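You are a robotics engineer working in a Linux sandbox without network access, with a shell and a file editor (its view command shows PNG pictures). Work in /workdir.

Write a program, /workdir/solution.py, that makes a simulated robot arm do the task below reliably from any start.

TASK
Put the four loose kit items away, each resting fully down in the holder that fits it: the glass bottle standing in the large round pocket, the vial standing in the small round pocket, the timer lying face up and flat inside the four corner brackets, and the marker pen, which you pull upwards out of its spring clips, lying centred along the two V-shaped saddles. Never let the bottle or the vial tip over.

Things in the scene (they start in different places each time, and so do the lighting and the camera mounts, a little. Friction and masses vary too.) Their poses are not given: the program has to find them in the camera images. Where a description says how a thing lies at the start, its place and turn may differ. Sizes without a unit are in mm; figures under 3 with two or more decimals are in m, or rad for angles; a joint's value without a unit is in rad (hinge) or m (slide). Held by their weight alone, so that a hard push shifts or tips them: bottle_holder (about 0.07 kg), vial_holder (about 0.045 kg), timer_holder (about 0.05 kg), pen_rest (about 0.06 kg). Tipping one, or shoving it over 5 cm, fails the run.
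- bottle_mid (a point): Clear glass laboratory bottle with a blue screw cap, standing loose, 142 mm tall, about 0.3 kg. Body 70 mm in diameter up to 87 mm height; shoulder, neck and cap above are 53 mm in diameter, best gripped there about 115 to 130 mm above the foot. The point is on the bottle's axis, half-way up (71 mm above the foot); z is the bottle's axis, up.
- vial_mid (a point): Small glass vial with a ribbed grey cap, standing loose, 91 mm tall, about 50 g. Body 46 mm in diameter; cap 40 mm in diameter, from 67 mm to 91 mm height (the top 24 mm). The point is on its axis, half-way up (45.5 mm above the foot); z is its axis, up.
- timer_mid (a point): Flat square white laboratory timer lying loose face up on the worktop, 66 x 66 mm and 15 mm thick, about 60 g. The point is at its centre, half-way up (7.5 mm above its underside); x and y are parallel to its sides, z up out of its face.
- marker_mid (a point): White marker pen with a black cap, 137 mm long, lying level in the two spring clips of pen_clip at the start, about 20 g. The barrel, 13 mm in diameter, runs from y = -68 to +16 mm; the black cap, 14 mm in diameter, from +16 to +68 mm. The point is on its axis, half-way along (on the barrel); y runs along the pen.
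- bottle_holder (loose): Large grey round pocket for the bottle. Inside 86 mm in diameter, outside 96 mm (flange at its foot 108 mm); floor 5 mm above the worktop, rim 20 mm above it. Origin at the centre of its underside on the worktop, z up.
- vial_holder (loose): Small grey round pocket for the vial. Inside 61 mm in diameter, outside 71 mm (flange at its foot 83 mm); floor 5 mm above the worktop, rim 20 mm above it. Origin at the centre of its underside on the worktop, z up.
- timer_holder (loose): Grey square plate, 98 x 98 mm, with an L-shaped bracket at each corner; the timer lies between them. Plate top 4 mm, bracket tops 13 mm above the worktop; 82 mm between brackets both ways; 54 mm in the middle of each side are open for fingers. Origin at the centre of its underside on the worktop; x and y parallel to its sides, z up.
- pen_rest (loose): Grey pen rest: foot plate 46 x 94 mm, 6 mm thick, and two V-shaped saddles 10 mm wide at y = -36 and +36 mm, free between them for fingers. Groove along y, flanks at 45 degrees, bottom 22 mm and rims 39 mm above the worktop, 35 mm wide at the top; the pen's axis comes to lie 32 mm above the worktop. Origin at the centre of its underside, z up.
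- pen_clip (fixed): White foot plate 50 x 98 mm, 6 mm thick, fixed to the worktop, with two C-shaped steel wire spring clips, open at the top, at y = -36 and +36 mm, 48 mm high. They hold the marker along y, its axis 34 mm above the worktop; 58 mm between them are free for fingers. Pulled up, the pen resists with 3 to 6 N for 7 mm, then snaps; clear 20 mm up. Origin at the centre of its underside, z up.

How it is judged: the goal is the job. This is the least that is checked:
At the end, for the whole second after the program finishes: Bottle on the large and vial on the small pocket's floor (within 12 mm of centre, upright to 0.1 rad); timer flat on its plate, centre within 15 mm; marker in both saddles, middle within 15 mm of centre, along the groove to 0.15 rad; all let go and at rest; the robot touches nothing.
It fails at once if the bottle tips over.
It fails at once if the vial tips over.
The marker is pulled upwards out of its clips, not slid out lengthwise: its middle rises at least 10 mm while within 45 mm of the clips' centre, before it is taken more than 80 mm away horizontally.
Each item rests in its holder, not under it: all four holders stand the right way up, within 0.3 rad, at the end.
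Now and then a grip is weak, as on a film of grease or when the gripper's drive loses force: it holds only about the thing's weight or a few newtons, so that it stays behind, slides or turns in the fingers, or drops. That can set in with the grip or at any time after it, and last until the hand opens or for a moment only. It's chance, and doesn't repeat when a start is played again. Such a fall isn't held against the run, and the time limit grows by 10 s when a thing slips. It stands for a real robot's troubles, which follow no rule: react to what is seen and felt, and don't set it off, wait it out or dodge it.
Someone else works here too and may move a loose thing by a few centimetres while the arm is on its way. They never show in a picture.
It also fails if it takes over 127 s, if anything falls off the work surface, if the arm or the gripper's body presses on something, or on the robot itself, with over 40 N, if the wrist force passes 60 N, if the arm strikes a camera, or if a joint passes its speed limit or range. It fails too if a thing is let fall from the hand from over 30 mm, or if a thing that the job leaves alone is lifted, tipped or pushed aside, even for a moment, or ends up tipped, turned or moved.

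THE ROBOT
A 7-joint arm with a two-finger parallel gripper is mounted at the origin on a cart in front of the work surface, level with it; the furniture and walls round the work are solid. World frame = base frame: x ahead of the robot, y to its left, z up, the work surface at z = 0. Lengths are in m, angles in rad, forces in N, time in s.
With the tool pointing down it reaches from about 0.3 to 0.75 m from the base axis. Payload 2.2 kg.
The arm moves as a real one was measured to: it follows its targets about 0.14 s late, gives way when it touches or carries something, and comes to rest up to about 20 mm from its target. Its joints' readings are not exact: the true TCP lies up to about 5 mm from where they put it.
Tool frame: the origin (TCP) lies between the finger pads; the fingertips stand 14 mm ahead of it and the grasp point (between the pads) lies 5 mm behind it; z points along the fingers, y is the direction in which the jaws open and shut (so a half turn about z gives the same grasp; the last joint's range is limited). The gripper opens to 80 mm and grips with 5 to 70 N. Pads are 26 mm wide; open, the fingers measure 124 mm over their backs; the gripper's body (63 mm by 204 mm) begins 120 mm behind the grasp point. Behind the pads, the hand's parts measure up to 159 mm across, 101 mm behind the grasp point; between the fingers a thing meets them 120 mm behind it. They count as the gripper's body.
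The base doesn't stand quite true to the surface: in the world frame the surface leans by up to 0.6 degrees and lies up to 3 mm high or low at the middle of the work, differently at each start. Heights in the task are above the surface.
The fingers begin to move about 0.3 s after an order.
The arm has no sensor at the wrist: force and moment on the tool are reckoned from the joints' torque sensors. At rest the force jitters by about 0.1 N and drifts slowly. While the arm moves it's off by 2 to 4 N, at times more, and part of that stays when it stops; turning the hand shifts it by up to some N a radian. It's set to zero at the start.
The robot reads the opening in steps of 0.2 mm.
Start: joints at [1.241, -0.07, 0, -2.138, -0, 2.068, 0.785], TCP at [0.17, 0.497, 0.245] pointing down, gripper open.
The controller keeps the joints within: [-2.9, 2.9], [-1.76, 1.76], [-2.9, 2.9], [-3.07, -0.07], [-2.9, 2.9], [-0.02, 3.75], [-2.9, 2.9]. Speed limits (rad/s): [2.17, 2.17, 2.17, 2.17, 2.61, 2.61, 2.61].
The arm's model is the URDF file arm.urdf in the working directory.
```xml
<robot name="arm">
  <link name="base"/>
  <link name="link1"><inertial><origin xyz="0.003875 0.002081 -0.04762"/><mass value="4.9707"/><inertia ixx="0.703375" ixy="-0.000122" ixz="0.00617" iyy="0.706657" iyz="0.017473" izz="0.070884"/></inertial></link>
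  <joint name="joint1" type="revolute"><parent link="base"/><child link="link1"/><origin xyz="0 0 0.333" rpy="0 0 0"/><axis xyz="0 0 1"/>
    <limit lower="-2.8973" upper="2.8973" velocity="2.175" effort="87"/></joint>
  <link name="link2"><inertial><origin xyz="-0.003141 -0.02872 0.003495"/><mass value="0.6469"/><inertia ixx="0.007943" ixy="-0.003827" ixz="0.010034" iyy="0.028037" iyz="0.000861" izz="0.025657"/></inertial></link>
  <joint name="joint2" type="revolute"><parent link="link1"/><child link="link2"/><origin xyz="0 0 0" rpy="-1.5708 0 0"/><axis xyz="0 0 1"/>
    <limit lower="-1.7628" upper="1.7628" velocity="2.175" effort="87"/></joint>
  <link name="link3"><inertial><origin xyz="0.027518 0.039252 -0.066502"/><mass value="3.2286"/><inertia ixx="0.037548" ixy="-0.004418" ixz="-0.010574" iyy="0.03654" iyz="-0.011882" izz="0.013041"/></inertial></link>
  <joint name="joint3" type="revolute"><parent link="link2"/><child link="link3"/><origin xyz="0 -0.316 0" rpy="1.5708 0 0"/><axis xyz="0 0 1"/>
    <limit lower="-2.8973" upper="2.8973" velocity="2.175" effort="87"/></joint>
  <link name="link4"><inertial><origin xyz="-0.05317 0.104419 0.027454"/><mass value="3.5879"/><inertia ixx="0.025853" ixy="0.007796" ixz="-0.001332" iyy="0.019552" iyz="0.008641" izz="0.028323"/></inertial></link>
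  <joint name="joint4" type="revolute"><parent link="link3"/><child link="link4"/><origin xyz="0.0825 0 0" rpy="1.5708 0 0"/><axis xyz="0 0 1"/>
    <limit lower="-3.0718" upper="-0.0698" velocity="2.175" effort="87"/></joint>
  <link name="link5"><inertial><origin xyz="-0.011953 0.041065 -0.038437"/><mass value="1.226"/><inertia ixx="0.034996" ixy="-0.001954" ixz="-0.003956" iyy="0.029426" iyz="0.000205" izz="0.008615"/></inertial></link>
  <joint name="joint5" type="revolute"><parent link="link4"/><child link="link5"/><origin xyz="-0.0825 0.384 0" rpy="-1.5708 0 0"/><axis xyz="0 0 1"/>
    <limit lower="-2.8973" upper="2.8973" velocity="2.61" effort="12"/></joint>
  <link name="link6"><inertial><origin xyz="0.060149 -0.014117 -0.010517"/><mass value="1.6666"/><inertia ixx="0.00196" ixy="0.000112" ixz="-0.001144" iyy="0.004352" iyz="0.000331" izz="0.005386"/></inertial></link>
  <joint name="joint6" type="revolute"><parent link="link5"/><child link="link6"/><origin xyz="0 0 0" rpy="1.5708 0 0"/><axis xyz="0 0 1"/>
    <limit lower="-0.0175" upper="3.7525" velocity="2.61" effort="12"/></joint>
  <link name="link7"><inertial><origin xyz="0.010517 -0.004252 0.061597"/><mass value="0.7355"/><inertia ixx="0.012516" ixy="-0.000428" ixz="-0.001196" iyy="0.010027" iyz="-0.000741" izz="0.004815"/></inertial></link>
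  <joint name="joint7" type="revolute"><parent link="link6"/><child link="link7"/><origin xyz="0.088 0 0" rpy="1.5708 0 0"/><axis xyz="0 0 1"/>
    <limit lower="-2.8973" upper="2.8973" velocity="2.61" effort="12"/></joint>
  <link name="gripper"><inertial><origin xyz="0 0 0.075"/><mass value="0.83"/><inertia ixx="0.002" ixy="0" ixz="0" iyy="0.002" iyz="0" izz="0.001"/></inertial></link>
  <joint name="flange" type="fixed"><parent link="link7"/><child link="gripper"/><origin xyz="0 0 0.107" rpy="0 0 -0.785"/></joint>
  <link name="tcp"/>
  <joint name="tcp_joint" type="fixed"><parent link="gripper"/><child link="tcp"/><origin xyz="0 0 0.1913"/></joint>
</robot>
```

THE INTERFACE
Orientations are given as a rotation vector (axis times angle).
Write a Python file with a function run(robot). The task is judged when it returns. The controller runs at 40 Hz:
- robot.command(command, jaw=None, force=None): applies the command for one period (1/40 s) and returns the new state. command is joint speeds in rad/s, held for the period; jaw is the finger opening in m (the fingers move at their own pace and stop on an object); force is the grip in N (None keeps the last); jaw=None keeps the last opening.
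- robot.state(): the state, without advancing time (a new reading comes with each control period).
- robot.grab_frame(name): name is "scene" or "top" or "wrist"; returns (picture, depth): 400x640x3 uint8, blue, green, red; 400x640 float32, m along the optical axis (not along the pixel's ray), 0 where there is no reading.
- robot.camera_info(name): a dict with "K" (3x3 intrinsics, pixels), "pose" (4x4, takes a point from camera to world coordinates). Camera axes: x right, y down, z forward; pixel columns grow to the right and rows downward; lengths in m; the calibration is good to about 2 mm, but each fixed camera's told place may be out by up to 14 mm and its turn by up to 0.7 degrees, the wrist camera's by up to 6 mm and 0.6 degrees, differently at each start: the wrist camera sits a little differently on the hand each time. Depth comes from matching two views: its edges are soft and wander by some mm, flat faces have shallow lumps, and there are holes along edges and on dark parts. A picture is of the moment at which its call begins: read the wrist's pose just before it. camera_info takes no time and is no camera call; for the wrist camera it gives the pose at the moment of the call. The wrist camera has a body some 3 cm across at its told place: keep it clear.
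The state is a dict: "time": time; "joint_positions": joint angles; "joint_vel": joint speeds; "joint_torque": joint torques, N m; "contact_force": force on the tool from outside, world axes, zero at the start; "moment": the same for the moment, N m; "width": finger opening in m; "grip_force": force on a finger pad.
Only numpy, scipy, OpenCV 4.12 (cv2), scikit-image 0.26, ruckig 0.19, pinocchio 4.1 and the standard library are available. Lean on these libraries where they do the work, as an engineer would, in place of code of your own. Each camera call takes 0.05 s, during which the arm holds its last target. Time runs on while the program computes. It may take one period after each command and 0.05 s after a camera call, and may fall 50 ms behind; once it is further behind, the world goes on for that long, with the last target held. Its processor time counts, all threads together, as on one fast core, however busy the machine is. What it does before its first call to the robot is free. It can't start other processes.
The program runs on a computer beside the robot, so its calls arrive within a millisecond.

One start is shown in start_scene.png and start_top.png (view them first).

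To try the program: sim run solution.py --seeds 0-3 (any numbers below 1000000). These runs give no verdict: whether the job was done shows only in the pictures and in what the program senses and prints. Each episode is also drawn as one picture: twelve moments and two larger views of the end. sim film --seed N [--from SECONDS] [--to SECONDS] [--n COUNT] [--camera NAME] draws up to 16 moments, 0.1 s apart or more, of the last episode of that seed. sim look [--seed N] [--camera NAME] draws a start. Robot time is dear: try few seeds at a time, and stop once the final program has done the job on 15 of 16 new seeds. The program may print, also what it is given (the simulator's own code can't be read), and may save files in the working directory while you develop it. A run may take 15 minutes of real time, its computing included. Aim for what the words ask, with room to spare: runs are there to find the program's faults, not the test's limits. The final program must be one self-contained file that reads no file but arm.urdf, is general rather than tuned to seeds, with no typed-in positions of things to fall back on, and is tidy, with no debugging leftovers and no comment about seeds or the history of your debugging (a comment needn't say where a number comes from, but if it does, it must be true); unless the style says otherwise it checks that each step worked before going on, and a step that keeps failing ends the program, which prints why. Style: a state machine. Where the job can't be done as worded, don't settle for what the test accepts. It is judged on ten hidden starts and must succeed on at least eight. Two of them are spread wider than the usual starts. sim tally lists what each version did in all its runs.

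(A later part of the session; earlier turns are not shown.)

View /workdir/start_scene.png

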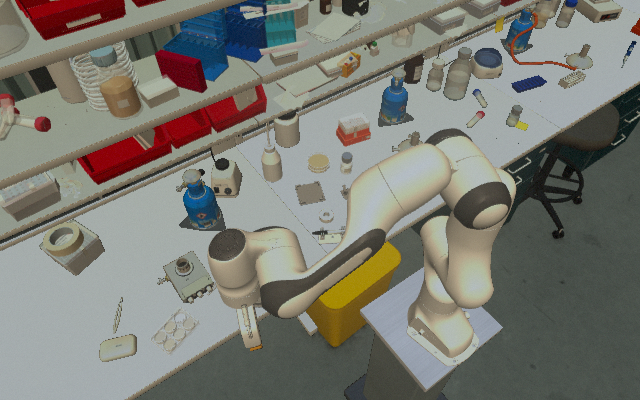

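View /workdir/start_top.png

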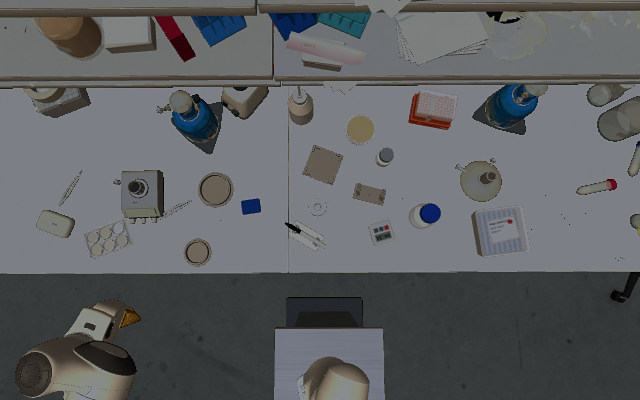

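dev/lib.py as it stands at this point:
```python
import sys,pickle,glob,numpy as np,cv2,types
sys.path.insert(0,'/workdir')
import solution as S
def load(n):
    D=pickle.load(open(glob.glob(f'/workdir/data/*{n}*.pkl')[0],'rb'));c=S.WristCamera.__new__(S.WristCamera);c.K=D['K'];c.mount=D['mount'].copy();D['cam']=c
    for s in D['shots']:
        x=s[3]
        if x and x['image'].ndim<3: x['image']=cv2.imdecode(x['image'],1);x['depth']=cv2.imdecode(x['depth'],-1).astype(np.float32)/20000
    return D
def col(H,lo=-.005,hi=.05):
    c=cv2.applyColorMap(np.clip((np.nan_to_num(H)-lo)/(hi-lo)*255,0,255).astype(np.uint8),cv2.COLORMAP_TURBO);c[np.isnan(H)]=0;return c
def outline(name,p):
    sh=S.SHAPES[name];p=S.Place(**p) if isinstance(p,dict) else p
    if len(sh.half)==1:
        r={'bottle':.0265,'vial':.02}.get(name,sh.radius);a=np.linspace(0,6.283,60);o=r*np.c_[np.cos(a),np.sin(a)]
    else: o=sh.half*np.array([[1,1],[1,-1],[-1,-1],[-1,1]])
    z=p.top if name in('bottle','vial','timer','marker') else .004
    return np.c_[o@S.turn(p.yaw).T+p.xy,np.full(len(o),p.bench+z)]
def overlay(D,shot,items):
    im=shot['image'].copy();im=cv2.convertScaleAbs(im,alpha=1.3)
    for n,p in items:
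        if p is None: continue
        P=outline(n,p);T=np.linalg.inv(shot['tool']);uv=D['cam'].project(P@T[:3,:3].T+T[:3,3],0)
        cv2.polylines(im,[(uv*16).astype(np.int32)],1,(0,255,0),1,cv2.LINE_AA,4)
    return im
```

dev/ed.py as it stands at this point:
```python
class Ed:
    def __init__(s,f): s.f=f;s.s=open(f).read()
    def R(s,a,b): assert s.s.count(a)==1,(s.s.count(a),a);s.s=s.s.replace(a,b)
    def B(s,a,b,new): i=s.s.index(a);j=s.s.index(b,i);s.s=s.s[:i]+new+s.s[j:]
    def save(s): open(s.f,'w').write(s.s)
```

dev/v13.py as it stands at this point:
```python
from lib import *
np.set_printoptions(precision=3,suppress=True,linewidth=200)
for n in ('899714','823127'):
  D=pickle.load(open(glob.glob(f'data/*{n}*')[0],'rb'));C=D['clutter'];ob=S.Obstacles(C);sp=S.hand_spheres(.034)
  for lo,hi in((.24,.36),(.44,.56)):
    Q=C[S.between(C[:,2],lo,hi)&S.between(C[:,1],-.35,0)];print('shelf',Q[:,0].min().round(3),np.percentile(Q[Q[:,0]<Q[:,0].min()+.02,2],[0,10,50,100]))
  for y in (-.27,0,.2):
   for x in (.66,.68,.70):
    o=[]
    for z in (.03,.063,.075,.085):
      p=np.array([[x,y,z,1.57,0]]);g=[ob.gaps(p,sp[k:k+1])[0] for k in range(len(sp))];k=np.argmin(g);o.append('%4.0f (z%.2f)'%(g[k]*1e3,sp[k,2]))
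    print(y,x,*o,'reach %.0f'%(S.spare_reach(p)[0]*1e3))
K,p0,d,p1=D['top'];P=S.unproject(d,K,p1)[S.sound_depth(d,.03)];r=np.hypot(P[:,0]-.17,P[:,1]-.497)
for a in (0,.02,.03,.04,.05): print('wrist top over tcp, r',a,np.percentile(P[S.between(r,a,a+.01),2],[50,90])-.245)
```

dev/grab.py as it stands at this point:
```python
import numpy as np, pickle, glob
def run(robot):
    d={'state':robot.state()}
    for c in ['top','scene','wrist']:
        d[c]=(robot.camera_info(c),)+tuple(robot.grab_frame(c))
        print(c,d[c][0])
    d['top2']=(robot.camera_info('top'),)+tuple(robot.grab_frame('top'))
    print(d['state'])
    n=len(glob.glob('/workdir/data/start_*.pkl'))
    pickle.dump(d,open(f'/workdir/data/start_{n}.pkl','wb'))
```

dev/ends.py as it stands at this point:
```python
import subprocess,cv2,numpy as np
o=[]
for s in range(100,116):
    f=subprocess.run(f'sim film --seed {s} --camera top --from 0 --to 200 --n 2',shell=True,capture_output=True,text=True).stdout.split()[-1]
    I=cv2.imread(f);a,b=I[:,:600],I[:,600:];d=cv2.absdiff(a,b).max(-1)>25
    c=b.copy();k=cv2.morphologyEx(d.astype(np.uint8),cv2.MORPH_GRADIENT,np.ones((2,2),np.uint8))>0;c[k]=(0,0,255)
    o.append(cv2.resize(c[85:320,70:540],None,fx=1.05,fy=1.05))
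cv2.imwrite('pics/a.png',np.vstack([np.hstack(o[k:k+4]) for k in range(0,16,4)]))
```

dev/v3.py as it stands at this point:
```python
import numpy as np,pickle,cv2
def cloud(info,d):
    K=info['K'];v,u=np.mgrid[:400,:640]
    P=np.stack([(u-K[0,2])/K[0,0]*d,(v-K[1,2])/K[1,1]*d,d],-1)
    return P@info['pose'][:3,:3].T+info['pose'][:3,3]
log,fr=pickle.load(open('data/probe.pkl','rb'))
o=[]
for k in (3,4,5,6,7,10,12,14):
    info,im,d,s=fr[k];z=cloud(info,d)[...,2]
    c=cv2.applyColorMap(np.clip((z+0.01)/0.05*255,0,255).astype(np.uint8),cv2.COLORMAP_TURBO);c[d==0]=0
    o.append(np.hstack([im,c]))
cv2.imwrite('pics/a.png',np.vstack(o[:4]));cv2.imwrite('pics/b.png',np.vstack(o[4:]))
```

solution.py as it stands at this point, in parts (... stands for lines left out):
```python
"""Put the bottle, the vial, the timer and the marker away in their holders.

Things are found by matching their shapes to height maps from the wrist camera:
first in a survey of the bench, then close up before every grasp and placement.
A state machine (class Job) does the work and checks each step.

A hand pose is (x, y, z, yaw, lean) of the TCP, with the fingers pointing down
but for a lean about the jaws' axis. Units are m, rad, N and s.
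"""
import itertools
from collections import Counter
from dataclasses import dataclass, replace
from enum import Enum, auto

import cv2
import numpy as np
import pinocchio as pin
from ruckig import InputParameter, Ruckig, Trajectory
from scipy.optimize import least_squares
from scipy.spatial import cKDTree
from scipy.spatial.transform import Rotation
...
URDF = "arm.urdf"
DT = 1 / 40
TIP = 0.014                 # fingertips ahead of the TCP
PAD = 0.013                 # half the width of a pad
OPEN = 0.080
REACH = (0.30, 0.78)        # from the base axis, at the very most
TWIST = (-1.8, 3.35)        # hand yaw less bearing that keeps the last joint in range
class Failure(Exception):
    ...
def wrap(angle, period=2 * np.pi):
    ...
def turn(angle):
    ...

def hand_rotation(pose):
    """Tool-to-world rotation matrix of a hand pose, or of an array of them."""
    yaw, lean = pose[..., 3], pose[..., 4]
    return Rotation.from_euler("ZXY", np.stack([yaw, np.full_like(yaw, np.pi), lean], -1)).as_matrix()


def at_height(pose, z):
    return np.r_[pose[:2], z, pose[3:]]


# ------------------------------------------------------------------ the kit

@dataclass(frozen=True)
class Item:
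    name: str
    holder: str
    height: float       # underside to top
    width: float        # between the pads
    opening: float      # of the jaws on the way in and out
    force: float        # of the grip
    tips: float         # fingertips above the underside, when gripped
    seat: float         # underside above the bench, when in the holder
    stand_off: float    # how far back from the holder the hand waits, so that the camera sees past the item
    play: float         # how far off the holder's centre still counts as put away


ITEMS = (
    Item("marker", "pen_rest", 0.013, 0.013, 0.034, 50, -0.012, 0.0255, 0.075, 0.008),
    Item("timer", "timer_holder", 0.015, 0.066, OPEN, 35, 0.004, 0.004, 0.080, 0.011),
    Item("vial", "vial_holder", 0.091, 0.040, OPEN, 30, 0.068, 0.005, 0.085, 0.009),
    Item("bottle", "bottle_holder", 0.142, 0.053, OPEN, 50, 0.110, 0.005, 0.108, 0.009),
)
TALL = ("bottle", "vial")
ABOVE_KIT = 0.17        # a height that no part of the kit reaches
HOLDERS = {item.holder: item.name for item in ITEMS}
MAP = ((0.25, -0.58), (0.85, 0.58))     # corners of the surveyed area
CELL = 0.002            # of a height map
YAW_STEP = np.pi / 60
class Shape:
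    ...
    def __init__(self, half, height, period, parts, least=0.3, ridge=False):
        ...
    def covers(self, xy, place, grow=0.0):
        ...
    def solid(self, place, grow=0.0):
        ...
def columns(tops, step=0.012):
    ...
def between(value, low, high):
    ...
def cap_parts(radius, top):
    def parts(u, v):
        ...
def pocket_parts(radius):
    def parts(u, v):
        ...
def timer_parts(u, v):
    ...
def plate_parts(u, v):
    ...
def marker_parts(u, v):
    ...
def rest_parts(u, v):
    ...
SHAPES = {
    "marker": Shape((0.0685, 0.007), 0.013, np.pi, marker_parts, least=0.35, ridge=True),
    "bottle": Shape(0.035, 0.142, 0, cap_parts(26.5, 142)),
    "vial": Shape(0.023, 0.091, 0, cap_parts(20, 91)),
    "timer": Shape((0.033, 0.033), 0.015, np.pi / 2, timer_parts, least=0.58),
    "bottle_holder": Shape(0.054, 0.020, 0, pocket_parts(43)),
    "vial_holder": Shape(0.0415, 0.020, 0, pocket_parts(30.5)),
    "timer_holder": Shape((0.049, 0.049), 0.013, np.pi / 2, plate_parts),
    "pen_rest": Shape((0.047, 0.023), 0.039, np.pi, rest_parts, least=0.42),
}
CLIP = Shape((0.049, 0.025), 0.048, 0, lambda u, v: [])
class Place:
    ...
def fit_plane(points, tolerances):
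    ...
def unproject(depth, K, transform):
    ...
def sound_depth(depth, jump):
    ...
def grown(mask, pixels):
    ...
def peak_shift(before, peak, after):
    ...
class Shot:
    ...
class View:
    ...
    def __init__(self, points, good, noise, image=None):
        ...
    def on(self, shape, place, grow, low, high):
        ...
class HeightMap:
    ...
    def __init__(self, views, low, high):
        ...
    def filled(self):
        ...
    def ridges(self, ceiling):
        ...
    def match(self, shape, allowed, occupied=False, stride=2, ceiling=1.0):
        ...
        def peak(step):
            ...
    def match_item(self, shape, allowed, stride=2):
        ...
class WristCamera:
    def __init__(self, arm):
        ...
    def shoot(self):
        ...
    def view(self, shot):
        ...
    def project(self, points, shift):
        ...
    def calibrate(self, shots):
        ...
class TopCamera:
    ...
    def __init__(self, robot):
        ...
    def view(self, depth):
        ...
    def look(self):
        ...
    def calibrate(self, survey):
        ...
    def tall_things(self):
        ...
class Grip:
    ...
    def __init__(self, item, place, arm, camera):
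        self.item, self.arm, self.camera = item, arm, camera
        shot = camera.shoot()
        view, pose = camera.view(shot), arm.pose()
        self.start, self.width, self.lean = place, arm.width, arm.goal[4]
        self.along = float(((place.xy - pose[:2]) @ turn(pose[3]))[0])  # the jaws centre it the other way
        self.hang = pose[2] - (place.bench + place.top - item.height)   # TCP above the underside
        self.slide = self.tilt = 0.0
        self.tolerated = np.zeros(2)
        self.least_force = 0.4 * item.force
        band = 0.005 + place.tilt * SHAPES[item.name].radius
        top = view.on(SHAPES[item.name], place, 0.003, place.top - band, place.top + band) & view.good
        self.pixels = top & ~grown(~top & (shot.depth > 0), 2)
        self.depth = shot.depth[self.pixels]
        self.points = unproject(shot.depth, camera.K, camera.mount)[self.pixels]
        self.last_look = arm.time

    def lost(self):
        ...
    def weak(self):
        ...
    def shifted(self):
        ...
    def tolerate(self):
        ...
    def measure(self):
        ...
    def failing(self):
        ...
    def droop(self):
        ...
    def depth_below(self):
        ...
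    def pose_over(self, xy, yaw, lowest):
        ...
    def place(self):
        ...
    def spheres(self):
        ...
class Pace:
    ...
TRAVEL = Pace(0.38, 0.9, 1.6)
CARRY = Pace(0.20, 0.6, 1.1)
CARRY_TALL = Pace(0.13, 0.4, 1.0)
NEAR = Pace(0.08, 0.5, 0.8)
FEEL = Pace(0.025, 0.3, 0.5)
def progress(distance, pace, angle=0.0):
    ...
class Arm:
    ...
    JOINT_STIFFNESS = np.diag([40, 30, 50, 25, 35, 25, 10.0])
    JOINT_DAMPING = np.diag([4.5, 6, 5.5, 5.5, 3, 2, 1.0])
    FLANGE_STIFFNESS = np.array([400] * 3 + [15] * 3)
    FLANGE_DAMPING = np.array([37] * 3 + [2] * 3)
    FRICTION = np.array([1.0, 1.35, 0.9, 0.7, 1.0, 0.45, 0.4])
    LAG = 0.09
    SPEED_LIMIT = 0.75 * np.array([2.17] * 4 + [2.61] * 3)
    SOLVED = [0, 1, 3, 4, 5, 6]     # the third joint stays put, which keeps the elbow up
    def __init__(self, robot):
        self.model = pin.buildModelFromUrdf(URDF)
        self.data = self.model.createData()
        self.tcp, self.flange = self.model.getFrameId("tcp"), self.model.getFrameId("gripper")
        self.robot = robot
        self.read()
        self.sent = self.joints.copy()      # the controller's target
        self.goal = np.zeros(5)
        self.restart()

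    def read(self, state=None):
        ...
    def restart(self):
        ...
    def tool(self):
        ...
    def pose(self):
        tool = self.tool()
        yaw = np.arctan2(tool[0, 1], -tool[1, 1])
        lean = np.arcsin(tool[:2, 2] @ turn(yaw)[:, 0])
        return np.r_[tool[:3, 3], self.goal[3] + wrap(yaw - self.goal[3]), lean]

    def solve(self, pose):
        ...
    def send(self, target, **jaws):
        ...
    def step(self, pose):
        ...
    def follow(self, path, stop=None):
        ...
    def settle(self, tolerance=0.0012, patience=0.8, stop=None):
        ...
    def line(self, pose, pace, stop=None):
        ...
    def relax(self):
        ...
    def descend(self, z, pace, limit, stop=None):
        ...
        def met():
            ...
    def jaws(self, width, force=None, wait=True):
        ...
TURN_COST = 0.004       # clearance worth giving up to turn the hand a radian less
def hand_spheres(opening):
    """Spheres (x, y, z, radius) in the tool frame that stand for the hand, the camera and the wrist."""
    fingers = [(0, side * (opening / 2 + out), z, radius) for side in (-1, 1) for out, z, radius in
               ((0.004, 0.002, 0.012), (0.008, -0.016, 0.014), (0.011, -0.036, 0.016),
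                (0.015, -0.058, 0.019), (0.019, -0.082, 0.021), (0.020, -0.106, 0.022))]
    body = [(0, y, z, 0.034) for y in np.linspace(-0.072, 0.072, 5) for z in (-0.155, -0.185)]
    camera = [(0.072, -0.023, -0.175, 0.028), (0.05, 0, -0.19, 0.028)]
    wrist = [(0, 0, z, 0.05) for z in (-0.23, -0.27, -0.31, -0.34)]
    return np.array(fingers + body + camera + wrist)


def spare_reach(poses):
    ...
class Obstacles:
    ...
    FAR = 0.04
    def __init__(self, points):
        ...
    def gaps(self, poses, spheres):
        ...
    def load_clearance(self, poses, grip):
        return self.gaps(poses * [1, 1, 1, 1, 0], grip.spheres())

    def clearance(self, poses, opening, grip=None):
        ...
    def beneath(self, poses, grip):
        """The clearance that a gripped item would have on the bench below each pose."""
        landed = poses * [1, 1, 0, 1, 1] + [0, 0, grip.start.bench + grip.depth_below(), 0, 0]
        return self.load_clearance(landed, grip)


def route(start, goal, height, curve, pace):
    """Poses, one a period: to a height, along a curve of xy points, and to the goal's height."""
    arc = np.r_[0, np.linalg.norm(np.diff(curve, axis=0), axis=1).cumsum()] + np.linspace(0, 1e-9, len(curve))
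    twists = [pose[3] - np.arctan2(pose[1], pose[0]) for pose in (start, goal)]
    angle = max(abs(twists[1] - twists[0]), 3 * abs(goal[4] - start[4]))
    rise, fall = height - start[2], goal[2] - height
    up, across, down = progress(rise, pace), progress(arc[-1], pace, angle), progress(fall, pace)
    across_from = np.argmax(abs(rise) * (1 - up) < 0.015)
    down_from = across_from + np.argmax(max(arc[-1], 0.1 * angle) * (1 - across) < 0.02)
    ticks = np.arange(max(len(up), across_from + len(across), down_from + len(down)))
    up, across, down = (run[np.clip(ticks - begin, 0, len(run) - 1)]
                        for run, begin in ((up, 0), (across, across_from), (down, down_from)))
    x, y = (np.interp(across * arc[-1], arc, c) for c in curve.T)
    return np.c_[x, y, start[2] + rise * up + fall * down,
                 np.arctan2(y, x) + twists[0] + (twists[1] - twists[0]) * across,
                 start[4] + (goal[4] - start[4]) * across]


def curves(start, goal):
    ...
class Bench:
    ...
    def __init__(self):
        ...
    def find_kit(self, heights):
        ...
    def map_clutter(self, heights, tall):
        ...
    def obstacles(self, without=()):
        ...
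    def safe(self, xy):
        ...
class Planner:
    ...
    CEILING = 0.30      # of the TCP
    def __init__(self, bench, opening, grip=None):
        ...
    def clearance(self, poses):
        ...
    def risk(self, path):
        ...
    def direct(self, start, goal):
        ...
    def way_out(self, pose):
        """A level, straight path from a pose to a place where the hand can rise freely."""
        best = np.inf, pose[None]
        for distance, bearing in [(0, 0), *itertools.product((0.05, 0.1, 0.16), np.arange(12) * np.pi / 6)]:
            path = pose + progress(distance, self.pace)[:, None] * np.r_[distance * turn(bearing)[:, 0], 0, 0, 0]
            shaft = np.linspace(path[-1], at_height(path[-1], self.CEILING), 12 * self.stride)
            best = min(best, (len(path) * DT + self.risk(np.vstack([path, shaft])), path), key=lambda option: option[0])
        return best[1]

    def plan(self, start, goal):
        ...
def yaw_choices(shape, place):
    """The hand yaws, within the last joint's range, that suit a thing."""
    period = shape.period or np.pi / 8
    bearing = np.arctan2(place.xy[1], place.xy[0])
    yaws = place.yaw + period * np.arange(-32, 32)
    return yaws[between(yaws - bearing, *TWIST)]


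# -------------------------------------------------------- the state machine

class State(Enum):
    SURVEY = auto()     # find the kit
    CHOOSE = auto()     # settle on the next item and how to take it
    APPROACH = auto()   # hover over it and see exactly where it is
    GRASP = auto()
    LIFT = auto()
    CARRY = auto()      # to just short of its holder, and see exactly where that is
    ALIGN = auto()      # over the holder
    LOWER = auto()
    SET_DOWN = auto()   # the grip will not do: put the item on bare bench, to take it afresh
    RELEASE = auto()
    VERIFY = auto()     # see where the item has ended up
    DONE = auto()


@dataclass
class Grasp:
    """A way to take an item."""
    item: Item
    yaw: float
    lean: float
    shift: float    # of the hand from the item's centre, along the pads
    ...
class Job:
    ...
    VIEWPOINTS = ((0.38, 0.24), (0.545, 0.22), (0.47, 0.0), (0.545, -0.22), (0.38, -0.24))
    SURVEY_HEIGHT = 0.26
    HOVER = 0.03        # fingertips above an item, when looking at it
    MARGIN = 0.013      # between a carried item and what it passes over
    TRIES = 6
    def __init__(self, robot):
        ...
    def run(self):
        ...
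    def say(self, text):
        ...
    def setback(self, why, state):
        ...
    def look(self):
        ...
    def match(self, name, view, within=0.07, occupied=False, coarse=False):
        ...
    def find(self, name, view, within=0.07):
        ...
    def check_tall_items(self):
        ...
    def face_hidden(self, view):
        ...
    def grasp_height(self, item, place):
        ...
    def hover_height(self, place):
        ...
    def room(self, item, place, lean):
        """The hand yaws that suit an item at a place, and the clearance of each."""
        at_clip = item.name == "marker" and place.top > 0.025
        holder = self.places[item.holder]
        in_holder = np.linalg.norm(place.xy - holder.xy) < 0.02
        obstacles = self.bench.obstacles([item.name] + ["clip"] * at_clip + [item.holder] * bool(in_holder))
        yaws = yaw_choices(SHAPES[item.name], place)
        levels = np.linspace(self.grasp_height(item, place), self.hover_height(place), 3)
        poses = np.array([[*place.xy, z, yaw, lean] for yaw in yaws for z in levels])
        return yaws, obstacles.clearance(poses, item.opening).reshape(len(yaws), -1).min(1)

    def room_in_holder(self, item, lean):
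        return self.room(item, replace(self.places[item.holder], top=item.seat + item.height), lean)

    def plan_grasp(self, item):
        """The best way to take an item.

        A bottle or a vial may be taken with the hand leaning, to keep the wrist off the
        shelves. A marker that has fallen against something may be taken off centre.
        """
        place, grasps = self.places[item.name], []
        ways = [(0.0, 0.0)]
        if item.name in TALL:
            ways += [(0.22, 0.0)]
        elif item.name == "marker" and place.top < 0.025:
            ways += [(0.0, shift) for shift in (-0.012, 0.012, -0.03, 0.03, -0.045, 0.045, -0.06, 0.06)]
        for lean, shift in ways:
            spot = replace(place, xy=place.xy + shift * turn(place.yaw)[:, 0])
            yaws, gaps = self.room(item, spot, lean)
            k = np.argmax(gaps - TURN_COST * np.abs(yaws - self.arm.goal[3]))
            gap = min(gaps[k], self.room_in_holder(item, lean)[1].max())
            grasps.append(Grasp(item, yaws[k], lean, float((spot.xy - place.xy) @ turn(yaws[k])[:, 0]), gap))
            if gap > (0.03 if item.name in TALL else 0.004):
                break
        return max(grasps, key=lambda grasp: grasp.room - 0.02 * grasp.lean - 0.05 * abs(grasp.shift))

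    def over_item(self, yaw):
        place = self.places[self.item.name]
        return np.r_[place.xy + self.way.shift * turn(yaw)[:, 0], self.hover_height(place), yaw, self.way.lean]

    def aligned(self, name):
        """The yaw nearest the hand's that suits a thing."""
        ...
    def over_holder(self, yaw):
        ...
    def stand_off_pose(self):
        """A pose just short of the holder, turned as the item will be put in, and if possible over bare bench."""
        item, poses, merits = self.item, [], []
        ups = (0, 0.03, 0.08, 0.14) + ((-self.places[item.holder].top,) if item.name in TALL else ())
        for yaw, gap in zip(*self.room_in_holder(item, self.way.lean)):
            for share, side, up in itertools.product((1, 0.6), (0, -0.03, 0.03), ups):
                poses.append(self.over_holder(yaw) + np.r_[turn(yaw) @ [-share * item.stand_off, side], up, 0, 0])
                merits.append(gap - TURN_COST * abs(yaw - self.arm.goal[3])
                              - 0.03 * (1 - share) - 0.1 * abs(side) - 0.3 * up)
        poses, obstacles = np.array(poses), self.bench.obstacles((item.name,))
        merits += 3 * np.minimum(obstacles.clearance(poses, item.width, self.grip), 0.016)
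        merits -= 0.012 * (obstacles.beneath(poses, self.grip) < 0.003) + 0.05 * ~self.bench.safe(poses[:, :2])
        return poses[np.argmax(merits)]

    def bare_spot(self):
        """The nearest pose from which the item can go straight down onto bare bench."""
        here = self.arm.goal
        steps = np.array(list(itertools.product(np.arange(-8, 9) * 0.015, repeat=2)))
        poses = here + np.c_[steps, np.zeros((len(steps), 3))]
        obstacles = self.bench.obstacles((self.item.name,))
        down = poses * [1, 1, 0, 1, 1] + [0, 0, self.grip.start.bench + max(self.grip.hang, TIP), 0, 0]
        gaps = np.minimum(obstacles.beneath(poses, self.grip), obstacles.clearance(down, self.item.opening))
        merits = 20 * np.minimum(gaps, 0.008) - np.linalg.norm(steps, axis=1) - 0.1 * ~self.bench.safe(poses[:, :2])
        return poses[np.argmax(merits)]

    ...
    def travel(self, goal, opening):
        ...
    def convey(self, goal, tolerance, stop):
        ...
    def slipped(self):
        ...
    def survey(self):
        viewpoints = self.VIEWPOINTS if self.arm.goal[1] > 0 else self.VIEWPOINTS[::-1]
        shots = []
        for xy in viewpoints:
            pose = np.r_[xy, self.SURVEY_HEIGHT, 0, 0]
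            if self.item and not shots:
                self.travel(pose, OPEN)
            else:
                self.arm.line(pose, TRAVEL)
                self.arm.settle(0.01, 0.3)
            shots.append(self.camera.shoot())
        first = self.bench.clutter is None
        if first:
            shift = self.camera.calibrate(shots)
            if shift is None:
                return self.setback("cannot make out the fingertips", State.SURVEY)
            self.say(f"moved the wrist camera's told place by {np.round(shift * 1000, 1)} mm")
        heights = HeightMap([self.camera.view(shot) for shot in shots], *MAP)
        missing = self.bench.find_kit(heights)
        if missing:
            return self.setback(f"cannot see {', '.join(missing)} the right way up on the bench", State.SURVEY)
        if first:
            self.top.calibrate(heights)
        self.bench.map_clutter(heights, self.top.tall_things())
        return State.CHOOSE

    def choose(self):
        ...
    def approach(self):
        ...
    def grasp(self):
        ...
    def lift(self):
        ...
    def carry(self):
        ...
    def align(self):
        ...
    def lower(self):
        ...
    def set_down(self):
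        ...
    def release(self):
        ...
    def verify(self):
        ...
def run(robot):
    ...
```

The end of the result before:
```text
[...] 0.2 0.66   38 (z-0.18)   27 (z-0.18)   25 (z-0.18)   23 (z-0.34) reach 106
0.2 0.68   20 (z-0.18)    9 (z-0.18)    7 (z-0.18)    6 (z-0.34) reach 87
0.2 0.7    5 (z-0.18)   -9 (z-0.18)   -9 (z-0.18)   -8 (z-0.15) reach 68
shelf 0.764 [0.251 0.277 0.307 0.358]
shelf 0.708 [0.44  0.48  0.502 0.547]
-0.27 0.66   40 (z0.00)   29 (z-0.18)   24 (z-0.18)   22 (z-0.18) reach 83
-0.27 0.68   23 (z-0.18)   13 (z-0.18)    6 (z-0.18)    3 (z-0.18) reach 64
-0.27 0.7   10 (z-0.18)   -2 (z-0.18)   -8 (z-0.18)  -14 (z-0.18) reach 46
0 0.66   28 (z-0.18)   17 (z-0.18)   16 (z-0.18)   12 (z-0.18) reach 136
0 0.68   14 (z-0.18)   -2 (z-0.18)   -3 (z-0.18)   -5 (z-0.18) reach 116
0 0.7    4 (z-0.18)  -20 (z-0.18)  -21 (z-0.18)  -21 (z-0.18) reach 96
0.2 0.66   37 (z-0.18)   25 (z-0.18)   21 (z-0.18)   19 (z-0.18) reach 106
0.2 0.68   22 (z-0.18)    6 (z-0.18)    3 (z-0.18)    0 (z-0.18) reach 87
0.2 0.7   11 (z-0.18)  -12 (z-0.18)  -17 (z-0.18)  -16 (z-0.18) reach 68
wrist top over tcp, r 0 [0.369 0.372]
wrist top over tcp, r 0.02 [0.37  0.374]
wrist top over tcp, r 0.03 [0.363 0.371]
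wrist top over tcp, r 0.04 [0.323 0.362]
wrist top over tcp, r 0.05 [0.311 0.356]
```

```bash
cd /workdir; cat > dev/v14.py <<'E'
from lib import *
np.set_printoptions(precision=0,suppress=True,linewidth=220)
Ps=[]
for f in sorted(glob.glob('data/full*')):
  try: D=pickle.load(open(f,'rb'))
  except Exception: continue
  if 'top' in D: K,p0,d,p1=D['top'];Ps.append(S.unproject(d,K,p1)[S.sound_depth(d,.02)])
for n in (0,1):
  i,_,d=pickle.load(open(f'data/start_{n}.pkl','rb'))['scene'];Ps.append(S.unproject(d,i['K'],i['pose'])[S.sound_depth(d,.02)])
im=np.full((800,1200,3),255,np.uint8);R=S.hand_rotation(np.array([0,0,0,1.241,0.]))
for k,P in enumerate(Ps):
  T=(P-[.17,.496,.245])@R;T=T[(abs(T[:,:2])<.14).all(1)&S.between(T[:,2],-.385,.01)];c=(0,0,255) if k>=len(Ps)-2 else (255,0,0)
  for a,o in((1,300),(0,900)): im[(T[:,2]*2000+775).astype(int),(T[:,a]*2000+o).astype(int)]=c
for s in S.hand_spheres(.08):
  for a,o in((1,300),(0,900)): cv2.circle(im,(int(s[a]*2000+o),int(s[2]*2000+775)),int(s[3]*2000),(0,170,0))
cv2.imwrite('pics/a.png',im)
E
python dev/v14.py; sim film --seed 115 --from 57 --to 62 --n 2 --camera scene; cp $(ls -t pics/part_* | head -1) pics/b.png; python -c "
import cv2,numpy as np
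a=cv2.imread('start_scene.png')[200:370,180:330];b=cv2.imread('pics/b.png');cv2.imwrite('pics/b.png',np.hstack([cv2.resize(x,(750,850),interpolation=2) for x in (a,b[50:220,330:480])]))"
```

View /workdir/pics/a.png

View /workdir/pics/b.png

```text
picture: /workdir/pics/part_25_115.png
```

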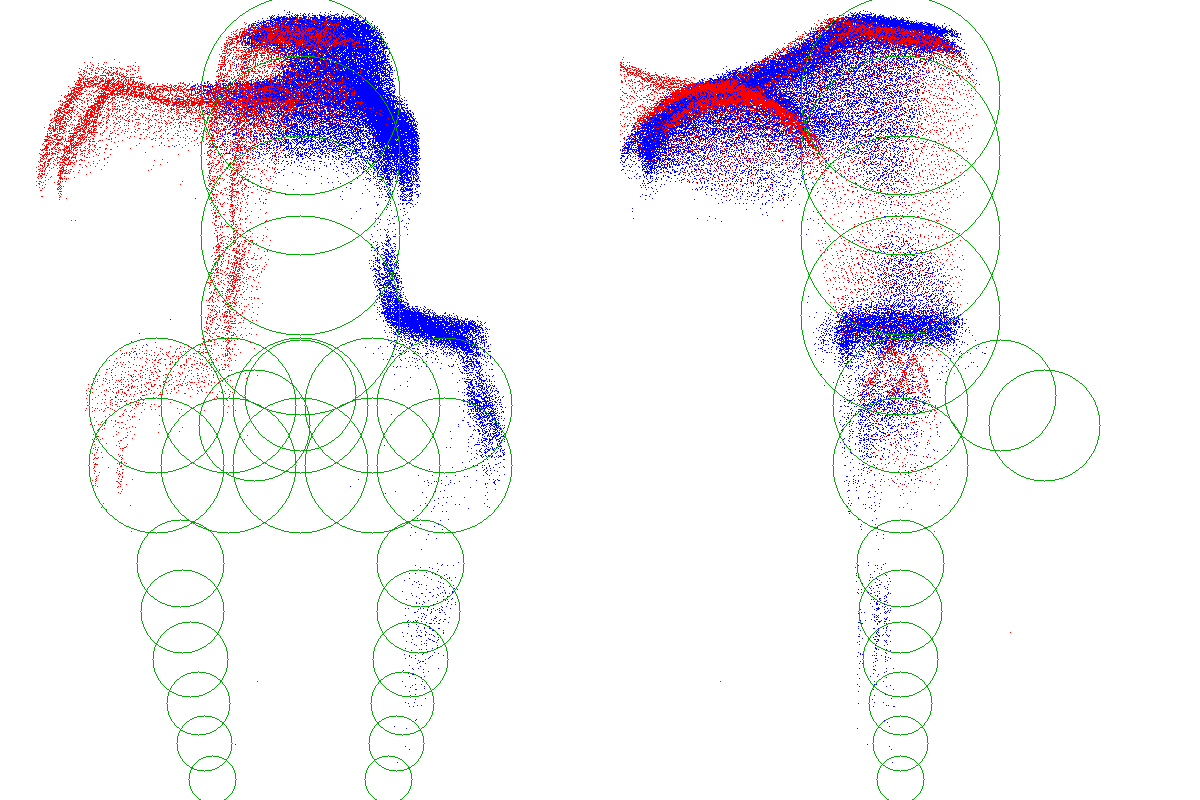

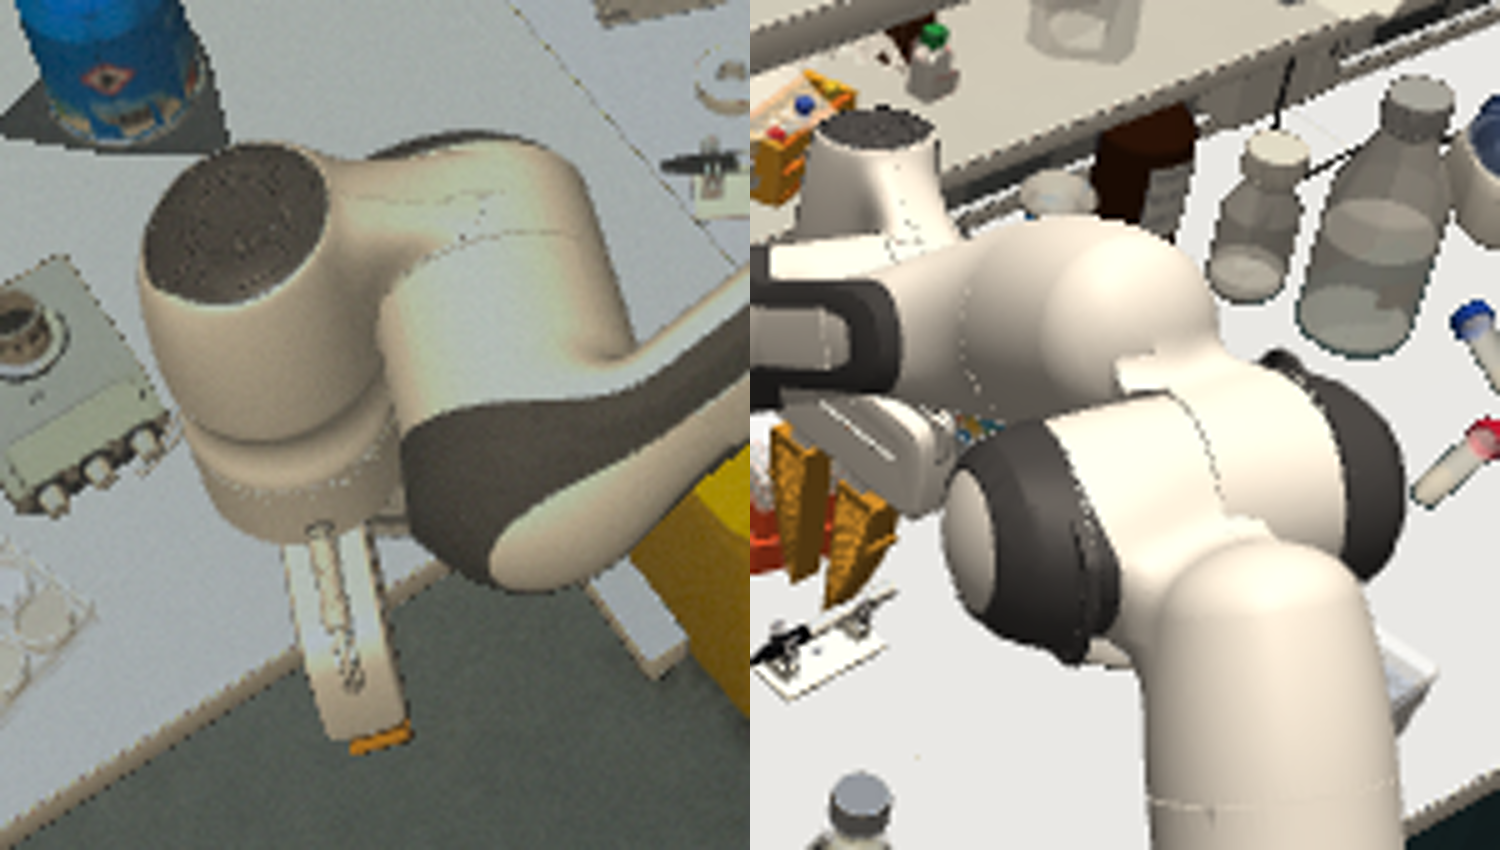

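```bash
cd /workdir; cp solution.py dev/solution_v1.py; python - <<'E'
import sys;sys.path.insert(0,'dev')
from ed import Ed
e=Ed('solution.py');R,B=e.R,e.B
R('''A hand pose is (x, y, z, yaw, lean) of the TCP, with the fingers pointing down
but for a lean about the jaws' axis. Units are m, rad, N and s.''','''A hand pose is (x, y, z, yaw, pitch, roll) of the TCP. The fingers point down but
for the last two, the hand's lean about its y and x axes. Units are m, rad, N and s.''')
B("    yaw, lean = pose[..., 3]","def at_height",'''    return Rotation.from_euler("ZXY", pose[..., [3, 5, 4]] + [0, np.pi, 0]).as_matrix()


''')
R("    return np.r_[pose[:2], z, pose[3:]]\n",'''    """A hand pose, or an array of them, moved to another z."""
    moved = pose.copy()
    moved[..., 2] = z
    return moved
''')
R("0.013, 0.013, 0.034, 50","0.013, 0.013, 0.046, 50")
R("place, arm.width, arm.goal[4]","place, arm.width, arm.goal[4:]")
R("self.goal = np.zeros(5)","self.goal = np.zeros(6)")
R("        lean = np.arcsin(tool[:2, 2] @ turn(yaw)[:, 0])\n","        lean = np.arcsin([tool[:2, 2] @ turn(yaw)[:, 0], -tool[2, 1]])\n")
B("    body = [(0, y, z, 0.034)","    return np.array(fingers",'''    body = [(0, y, -0.158, 0.037) for y in np.linspace(-0.06, 0.06, 5)]
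    body += [(x, y, z, 0.024) for x in (-0.01, 0.01) for y in (-0.08, 0.08) for z in (-0.145, -0.172)]
    camera = [(0.072, -0.023, -0.175, 0.028), (0.05, 0, -0.19, 0.028)]
    wrist = [(0, 0, z, 0.05) for z in (-0.22, -0.26, -0.30, -0.332)]
    wrist += [(x, 0.068, -0.208, 0.024) for x in (-0.01, 0.01)]     # the bulge on one side of the last link
''')
R("poses * [1, 1, 1, 1, 0], grip","poses * [1, 1, 1, 1, 0, 0], grip")
R('''        landed = poses * [1, 1, 0, 1, 1] + [0, 0, grip.start.bench + grip.depth_below(), 0, 0]
        return self.load_clearance(landed, grip)''','''        return self.load_clearance(at_height(poses, grip.start.bench + grip.depth_below()), grip)''')
R("3 * abs(goal[4] - start[4]))","3 * np.abs(goal[4:] - start[4:]).max())")
R("start[4] + (goal[4] - start[4]) * across]","start[4:] + (goal[4:] - start[4:]) * across[:, None]]")
R("np.r_[distance * turn(bearing)[:, 0], 0, 0, 0]","np.r_[distance * turn(bearing)[:, 0], 0, 0, 0, 0]")
R("    lean: float\n","    lean: tuple     # pitch and roll\n")
R("[*place.xy, z, yaw, lean]","[*place.xy, z, yaw, *lean]")
B("        A bottle or a vial may be taken with","    def over_item",'''        A round item may be taken with the hand leaning, to keep the wrist off the
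        shelves. A marker that has fallen against something may be taken off centre.
        """
        place, grasps = self.places[item.name], []
        ways, ample = [((0, 0), 0)], 0.03
        if item.name in TALL:
            ways += [((0.22, 0), 0)]
        elif item.name == "marker" and place.top > 0.025:
            ways += [((0, roll), 0) for roll in (-0.2, 0.2)]
        elif item.name == "marker":
            ways += [((0, 0), shift) for shift in (-0.012, 0.012, -0.03, 0.03, -0.045, 0.045, -0.06, 0.06)]
            ample = 0.004
        for lean, shift in ways:
            spot = replace(place, xy=place.xy + shift * turn(place.yaw)[:, 0])
            yaws, gaps = self.room(item, spot, lean)
            k = np.argmax(gaps - TURN_COST * np.abs(yaws - self.arm.goal[3]))
            gap = min(gaps[k], self.room_in_holder(item, lean)[1].max())
            grasps.append(Grasp(item, yaws[k], lean, float((spot.xy - place.xy) @ turn(yaws[k])[:, 0]), gap))
            if gap > ample:
                break
        return max(grasps, key=lambda grasp: grasp.room - 0.025 * np.hypot(*grasp.lean) - 0.05 * abs(grasp.shift))

''')
R("side], up, 0, 0])","side], up, 0, 0, 0])")
R("np.zeros((len(steps), 3))","np.zeros((len(steps), 4))")
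R("poses * [1, 1, 0, 1, 1] + [0, 0, self.grip.start.bench + max(self.grip.hang, TIP), 0, 0]","at_height(poses, self.grip.start.bench + max(self.grip.hang, TIP))")
R("self.SURVEY_HEIGHT, 0, 0]","self.SURVEY_HEIGHT, 0, 0, 0]")
R("                poses.append(self.over_holder(yaw) + np.r_[turn(yaw) @ [-share * item.stand_off, side], up, 0, 0, 0])\n","                back = turn(yaw) @ [-share * item.stand_off, side]\n                poses.append(self.over_holder(yaw) + np.r_[back, up, 0, 0, 0])\n")
e.save()
E
sed -i 's/1.57,0\]\]/1.57,0,ROLL]]/; s/^np.set_print/ROLL=float(sys.argv[1])\nnp.set_print/; s/(.034)/(.046)/' dev/v13.py; for r in 0 0.2 -0.2; do python dev/v13.py $r | sed -n 3,11p; echo; done; grep -n "lean\|goal\[4" solution.py; awk 'length>120{print FNR}' solution.py;  sim run dev/rec.py --seeds 115,8
```

```text
-0.27 0.66   40 (z0.00)   32 (z-0.21)   30 (z-0.21)   25 (z-0.33) reach 83
-0.27 0.68   29 (z-0.21)   14 (z-0.21)   10 (z-0.21)    9 (z-0.21) reach 64
-0.27 0.7   18 (z-0.06)   -4 (z-0.21)   -8 (z-0.21)   -8 (z-0.21) reach 46
0 0.66   31 (z-0.21)   22 (z-0.17)   18 (z-0.17)   14 (z-0.17) reach 136
0 0.68   15 (z-0.21)    6 (z-0.21)    1 (z-0.21)   -3 (z-0.17) reach 116
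0 0.7    4 (z-0.21)  -11 (z-0.21)  -16 (z-0.21)  -20 (z-0.21) reach 96
0.2 0.66   40 (z0.00)   32 (z-0.17)   27 (z-0.17)   25 (z-0.17) reach 106
0.2 0.68   24 (z-0.21)   14 (z-0.17)    9 (z-0.17)    6 (z-0.17) reach 87
0.2 0.7    6 (z-0.21)   -4 (z-0.17)   -9 (z-0.17)  -11 (z-0.17) reach 68

-0.27 0.66    7 (z-0.33)    6 (z-0.21)   -2 (z-0.21)   -5 (z-0.21) reach 28
-0.27 0.68  -12 (z-0.30)   -3 (z-0.26)  -10 (z-0.21)  -16 (z-0.21) reach 10
-0.27 0.7  -31 (z-0.30)  -22 (z-0.26)  -24 (z-0.26)  -22 (z-0.26) reach -9
0 0.66   -6 (z-0.33)   -6 (z-0.21)  -17 (z-0.33)  -27 (z-0.33) reach 77
0 0.68  -22 (z-0.33)  -17 (z-0.30)  -17 (z-0.30)  -20 (z-0.33) reach 57
0 0.7  -38 (z-0.30)  -29 (z-0.30)  -32 (z-0.26)  -29 (z-0.26) reach 37
0.2 0.66   -0 (z-0.33)   -0 (z-0.21)   -2 (z-0.21)   -3 (z-0.33) reach 50
0.2 0.68  -19 (z-0.33)  -17 (z-0.21)  -14 (z-0.21)  -17 (z-0.21) reach 31
0.2 0.7  -33 (z-0.33)  -28 (z-0.30)  -24 (z-0.26)  -25 (z-0.26) reach 12

-0.27 0.66   40 (z0.00)   40 (z0.00)   40 (z0.00)   40 (z0.00) reach 138
-0.27 0.68   40 (z0.00)   40 (z0.00)   40 (z-0.17)   36 (z-0.17) reach 119
-0.27 0.7   30 (z-0.04)   27 (z-0.17)   21 (z-0.17)   18 (z-0.17) reach 101
0 0.66   40 (z0.00)   40 (z0.00)   40 (z0.00)   40 (z0.00) reach 195
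0 0.68   40 (z0.00)   32 (z-0.17)   29 (z-0.17)   27 (z-0.17) reach 175
0 0.7   29 (z-0.17)   14 (z-0.17)   10 (z-0.17)   10 (z-0.17) reach 155
0.2 0.66   40 (z0.00)   40 (z0.00)   40 (z0.00)   40 (z0.00) reach 163
0.2 0.68   40 (z0.00)   40 (z0.00)   40 (z0.00)   38 (z-0.17) reach 144
0.2 0.7   37 (z-0.17)   23 (z-0.17)   21 (z-0.17)   20 (z-0.17) reach 125

8:for the last two, the hand's lean about its y and x axes. Units are m, rad, N and s.
456:        self.start, self.width, self.lean = place, arm.width, arm.goal[4:]
513:        return np.r_[xy - turn(yaw)[:, 0] * self.along, lowest + self.depth_below(), yaw, self.lean]
522:        """Spheres (x, y, z, radius) that stand for the item, in the frame of a hand that does not lean."""
603:        lean = np.arcsin([tool[:2, 2] @ turn(yaw)[:, 0], -tool[2, 1]])
604:        return np.r_[tool[:3, 3], self.goal[3] + wrap(yaw - self.goal[3]), lean]
753:    angle = max(abs(twists[1] - twists[0]), 3 * np.abs(goal[4:] - start[4:]).max())
764:                 start[4:] + (goal[4:] - start[4:]) * across[:, None]]
949:    lean: tuple     # pitch and roll
1056:    def room(self, item, place, lean):
1064:        poses = np.array([[*place.xy, z, yaw, *lean] for yaw in yaws for z in levels])
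1067:    def room_in_holder(self, item, lean):
1068:        return self.room(item, replace(self.places[item.holder], top=item.seat + item.height), lean)
1073:        A round item may be taken with the hand leaning, to keep the wrist off the
1085:        for lean, shift in ways:
1087:            yaws, gaps = self.room(item, spot, lean)
1089:            gap = min(gaps[k], self.room_in_holder(item, lean)[1].max())
1090:            grasps.append(Grasp(item, yaws[k], lean, float((spot.xy - place.xy) @ turn(yaws[k])[:, 0]), gap))
1093:        return max(grasps, key=lambda grasp: grasp.room - 0.025 * np.hypot(*grasp.lean) - 0.05 * abs(grasp.shift))
1097:        return np.r_[place.xy + self.way.shift * turn(yaw)[:, 0], self.hover_height(place), yaw, self.way.lean]
1112:        for yaw, gap in zip(*self.room_in_holder(item, self.way.lean)):
seed 115: ran (75.08 s, 4.56 s of it while the program computed)
  peaks (forces smoothed over 0.04 s; joint_speed as a share of its limit): {'wrist_N': 7.05, 'joint_speed': 0.72}
  printed:
       7.1 s  moved the wrist camera's told place by [-3.4  0.5 -3.4] mm
       8.8 s  marker: next, with 36 mm of room
      26.6 s  marker: put away, 1.2 mm off centre, -0.3 mm above its seat, tilted 0.00 and turned 0.01 rad
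      26.9 s  timer: next, with 34 mm of room
      38.5 s  timer: put away, 0.5 mm off centre, 0.7 mm above its seat, tilted 0.00 and turned 0.02 rad
      38.7 s  vial: next, with 40 mm of room
      53.2 s  vial: put away, 1.4 mm off centre, 0.6 mm above its seat, tilted 0.03 and turned 0.00 rad
      53.3 s  bottle: next, with 31 mm of room
      59.0 s  bottle: the jaws closed to 51 mm with 16 N
      59.1 s  bottle: next, with 31 mm of room
      73.5 s  bottle: put away, 0.9 mm off centre, 1.2 mm above its seat, tilted 0.01 and turned 0.00 rad
      73.5 s  all four items are in their holders
    saved full_923424
seed 8: ran (73.62 s, 4.94 s of it while the program computed)
  peaks (forces smoothed over 0.04 s; joint_speed as a share of its limit): {'wrist_N': 6.54, 'joint_speed': 0.56}; upsets: ['bottle was moved 16 mm at 12.0 s']
  printed:
       7.1 s  moved the wrist camera's told place by [0.8 1.7 4.6] mm
       8.8 s  marker: next, with 40 mm of room
      17.1 s  bottle has been moved by 13 mm
      27.1 s  marker: put away, 1.8 mm off centre, -0.3 mm above its seat, tilted 0.01 and turned 0.02 rad
      27.4 s  timer: next, with 40 mm of room
      38.9 s  timer: put away, 1.0 mm off centre, 0.6 mm above its seat, tilted 0.00 and turned 0.02 rad
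      39.0 s  vial: next, with 34 mm of room
      57.5 s  vial: put away, 2.0 mm off centre, 0.2 mm above its seat, tilted 0.03 and turned 0.00 rad
      57.5 s  bottle: next, with 40 mm of room
      72.0 s  bottle: put away, 1.0 mm off centre, 0.7 mm above its seat, tilted 0.00 and turned 0.00 rad
      72.0 s  all four items are in their holders
    saved full_019759
seed 8 drawn, picture: /workdir/pics/film_47_8.png
seed 115 drawn, picture: /workdir/pics/film_47_115.png
2 run
```

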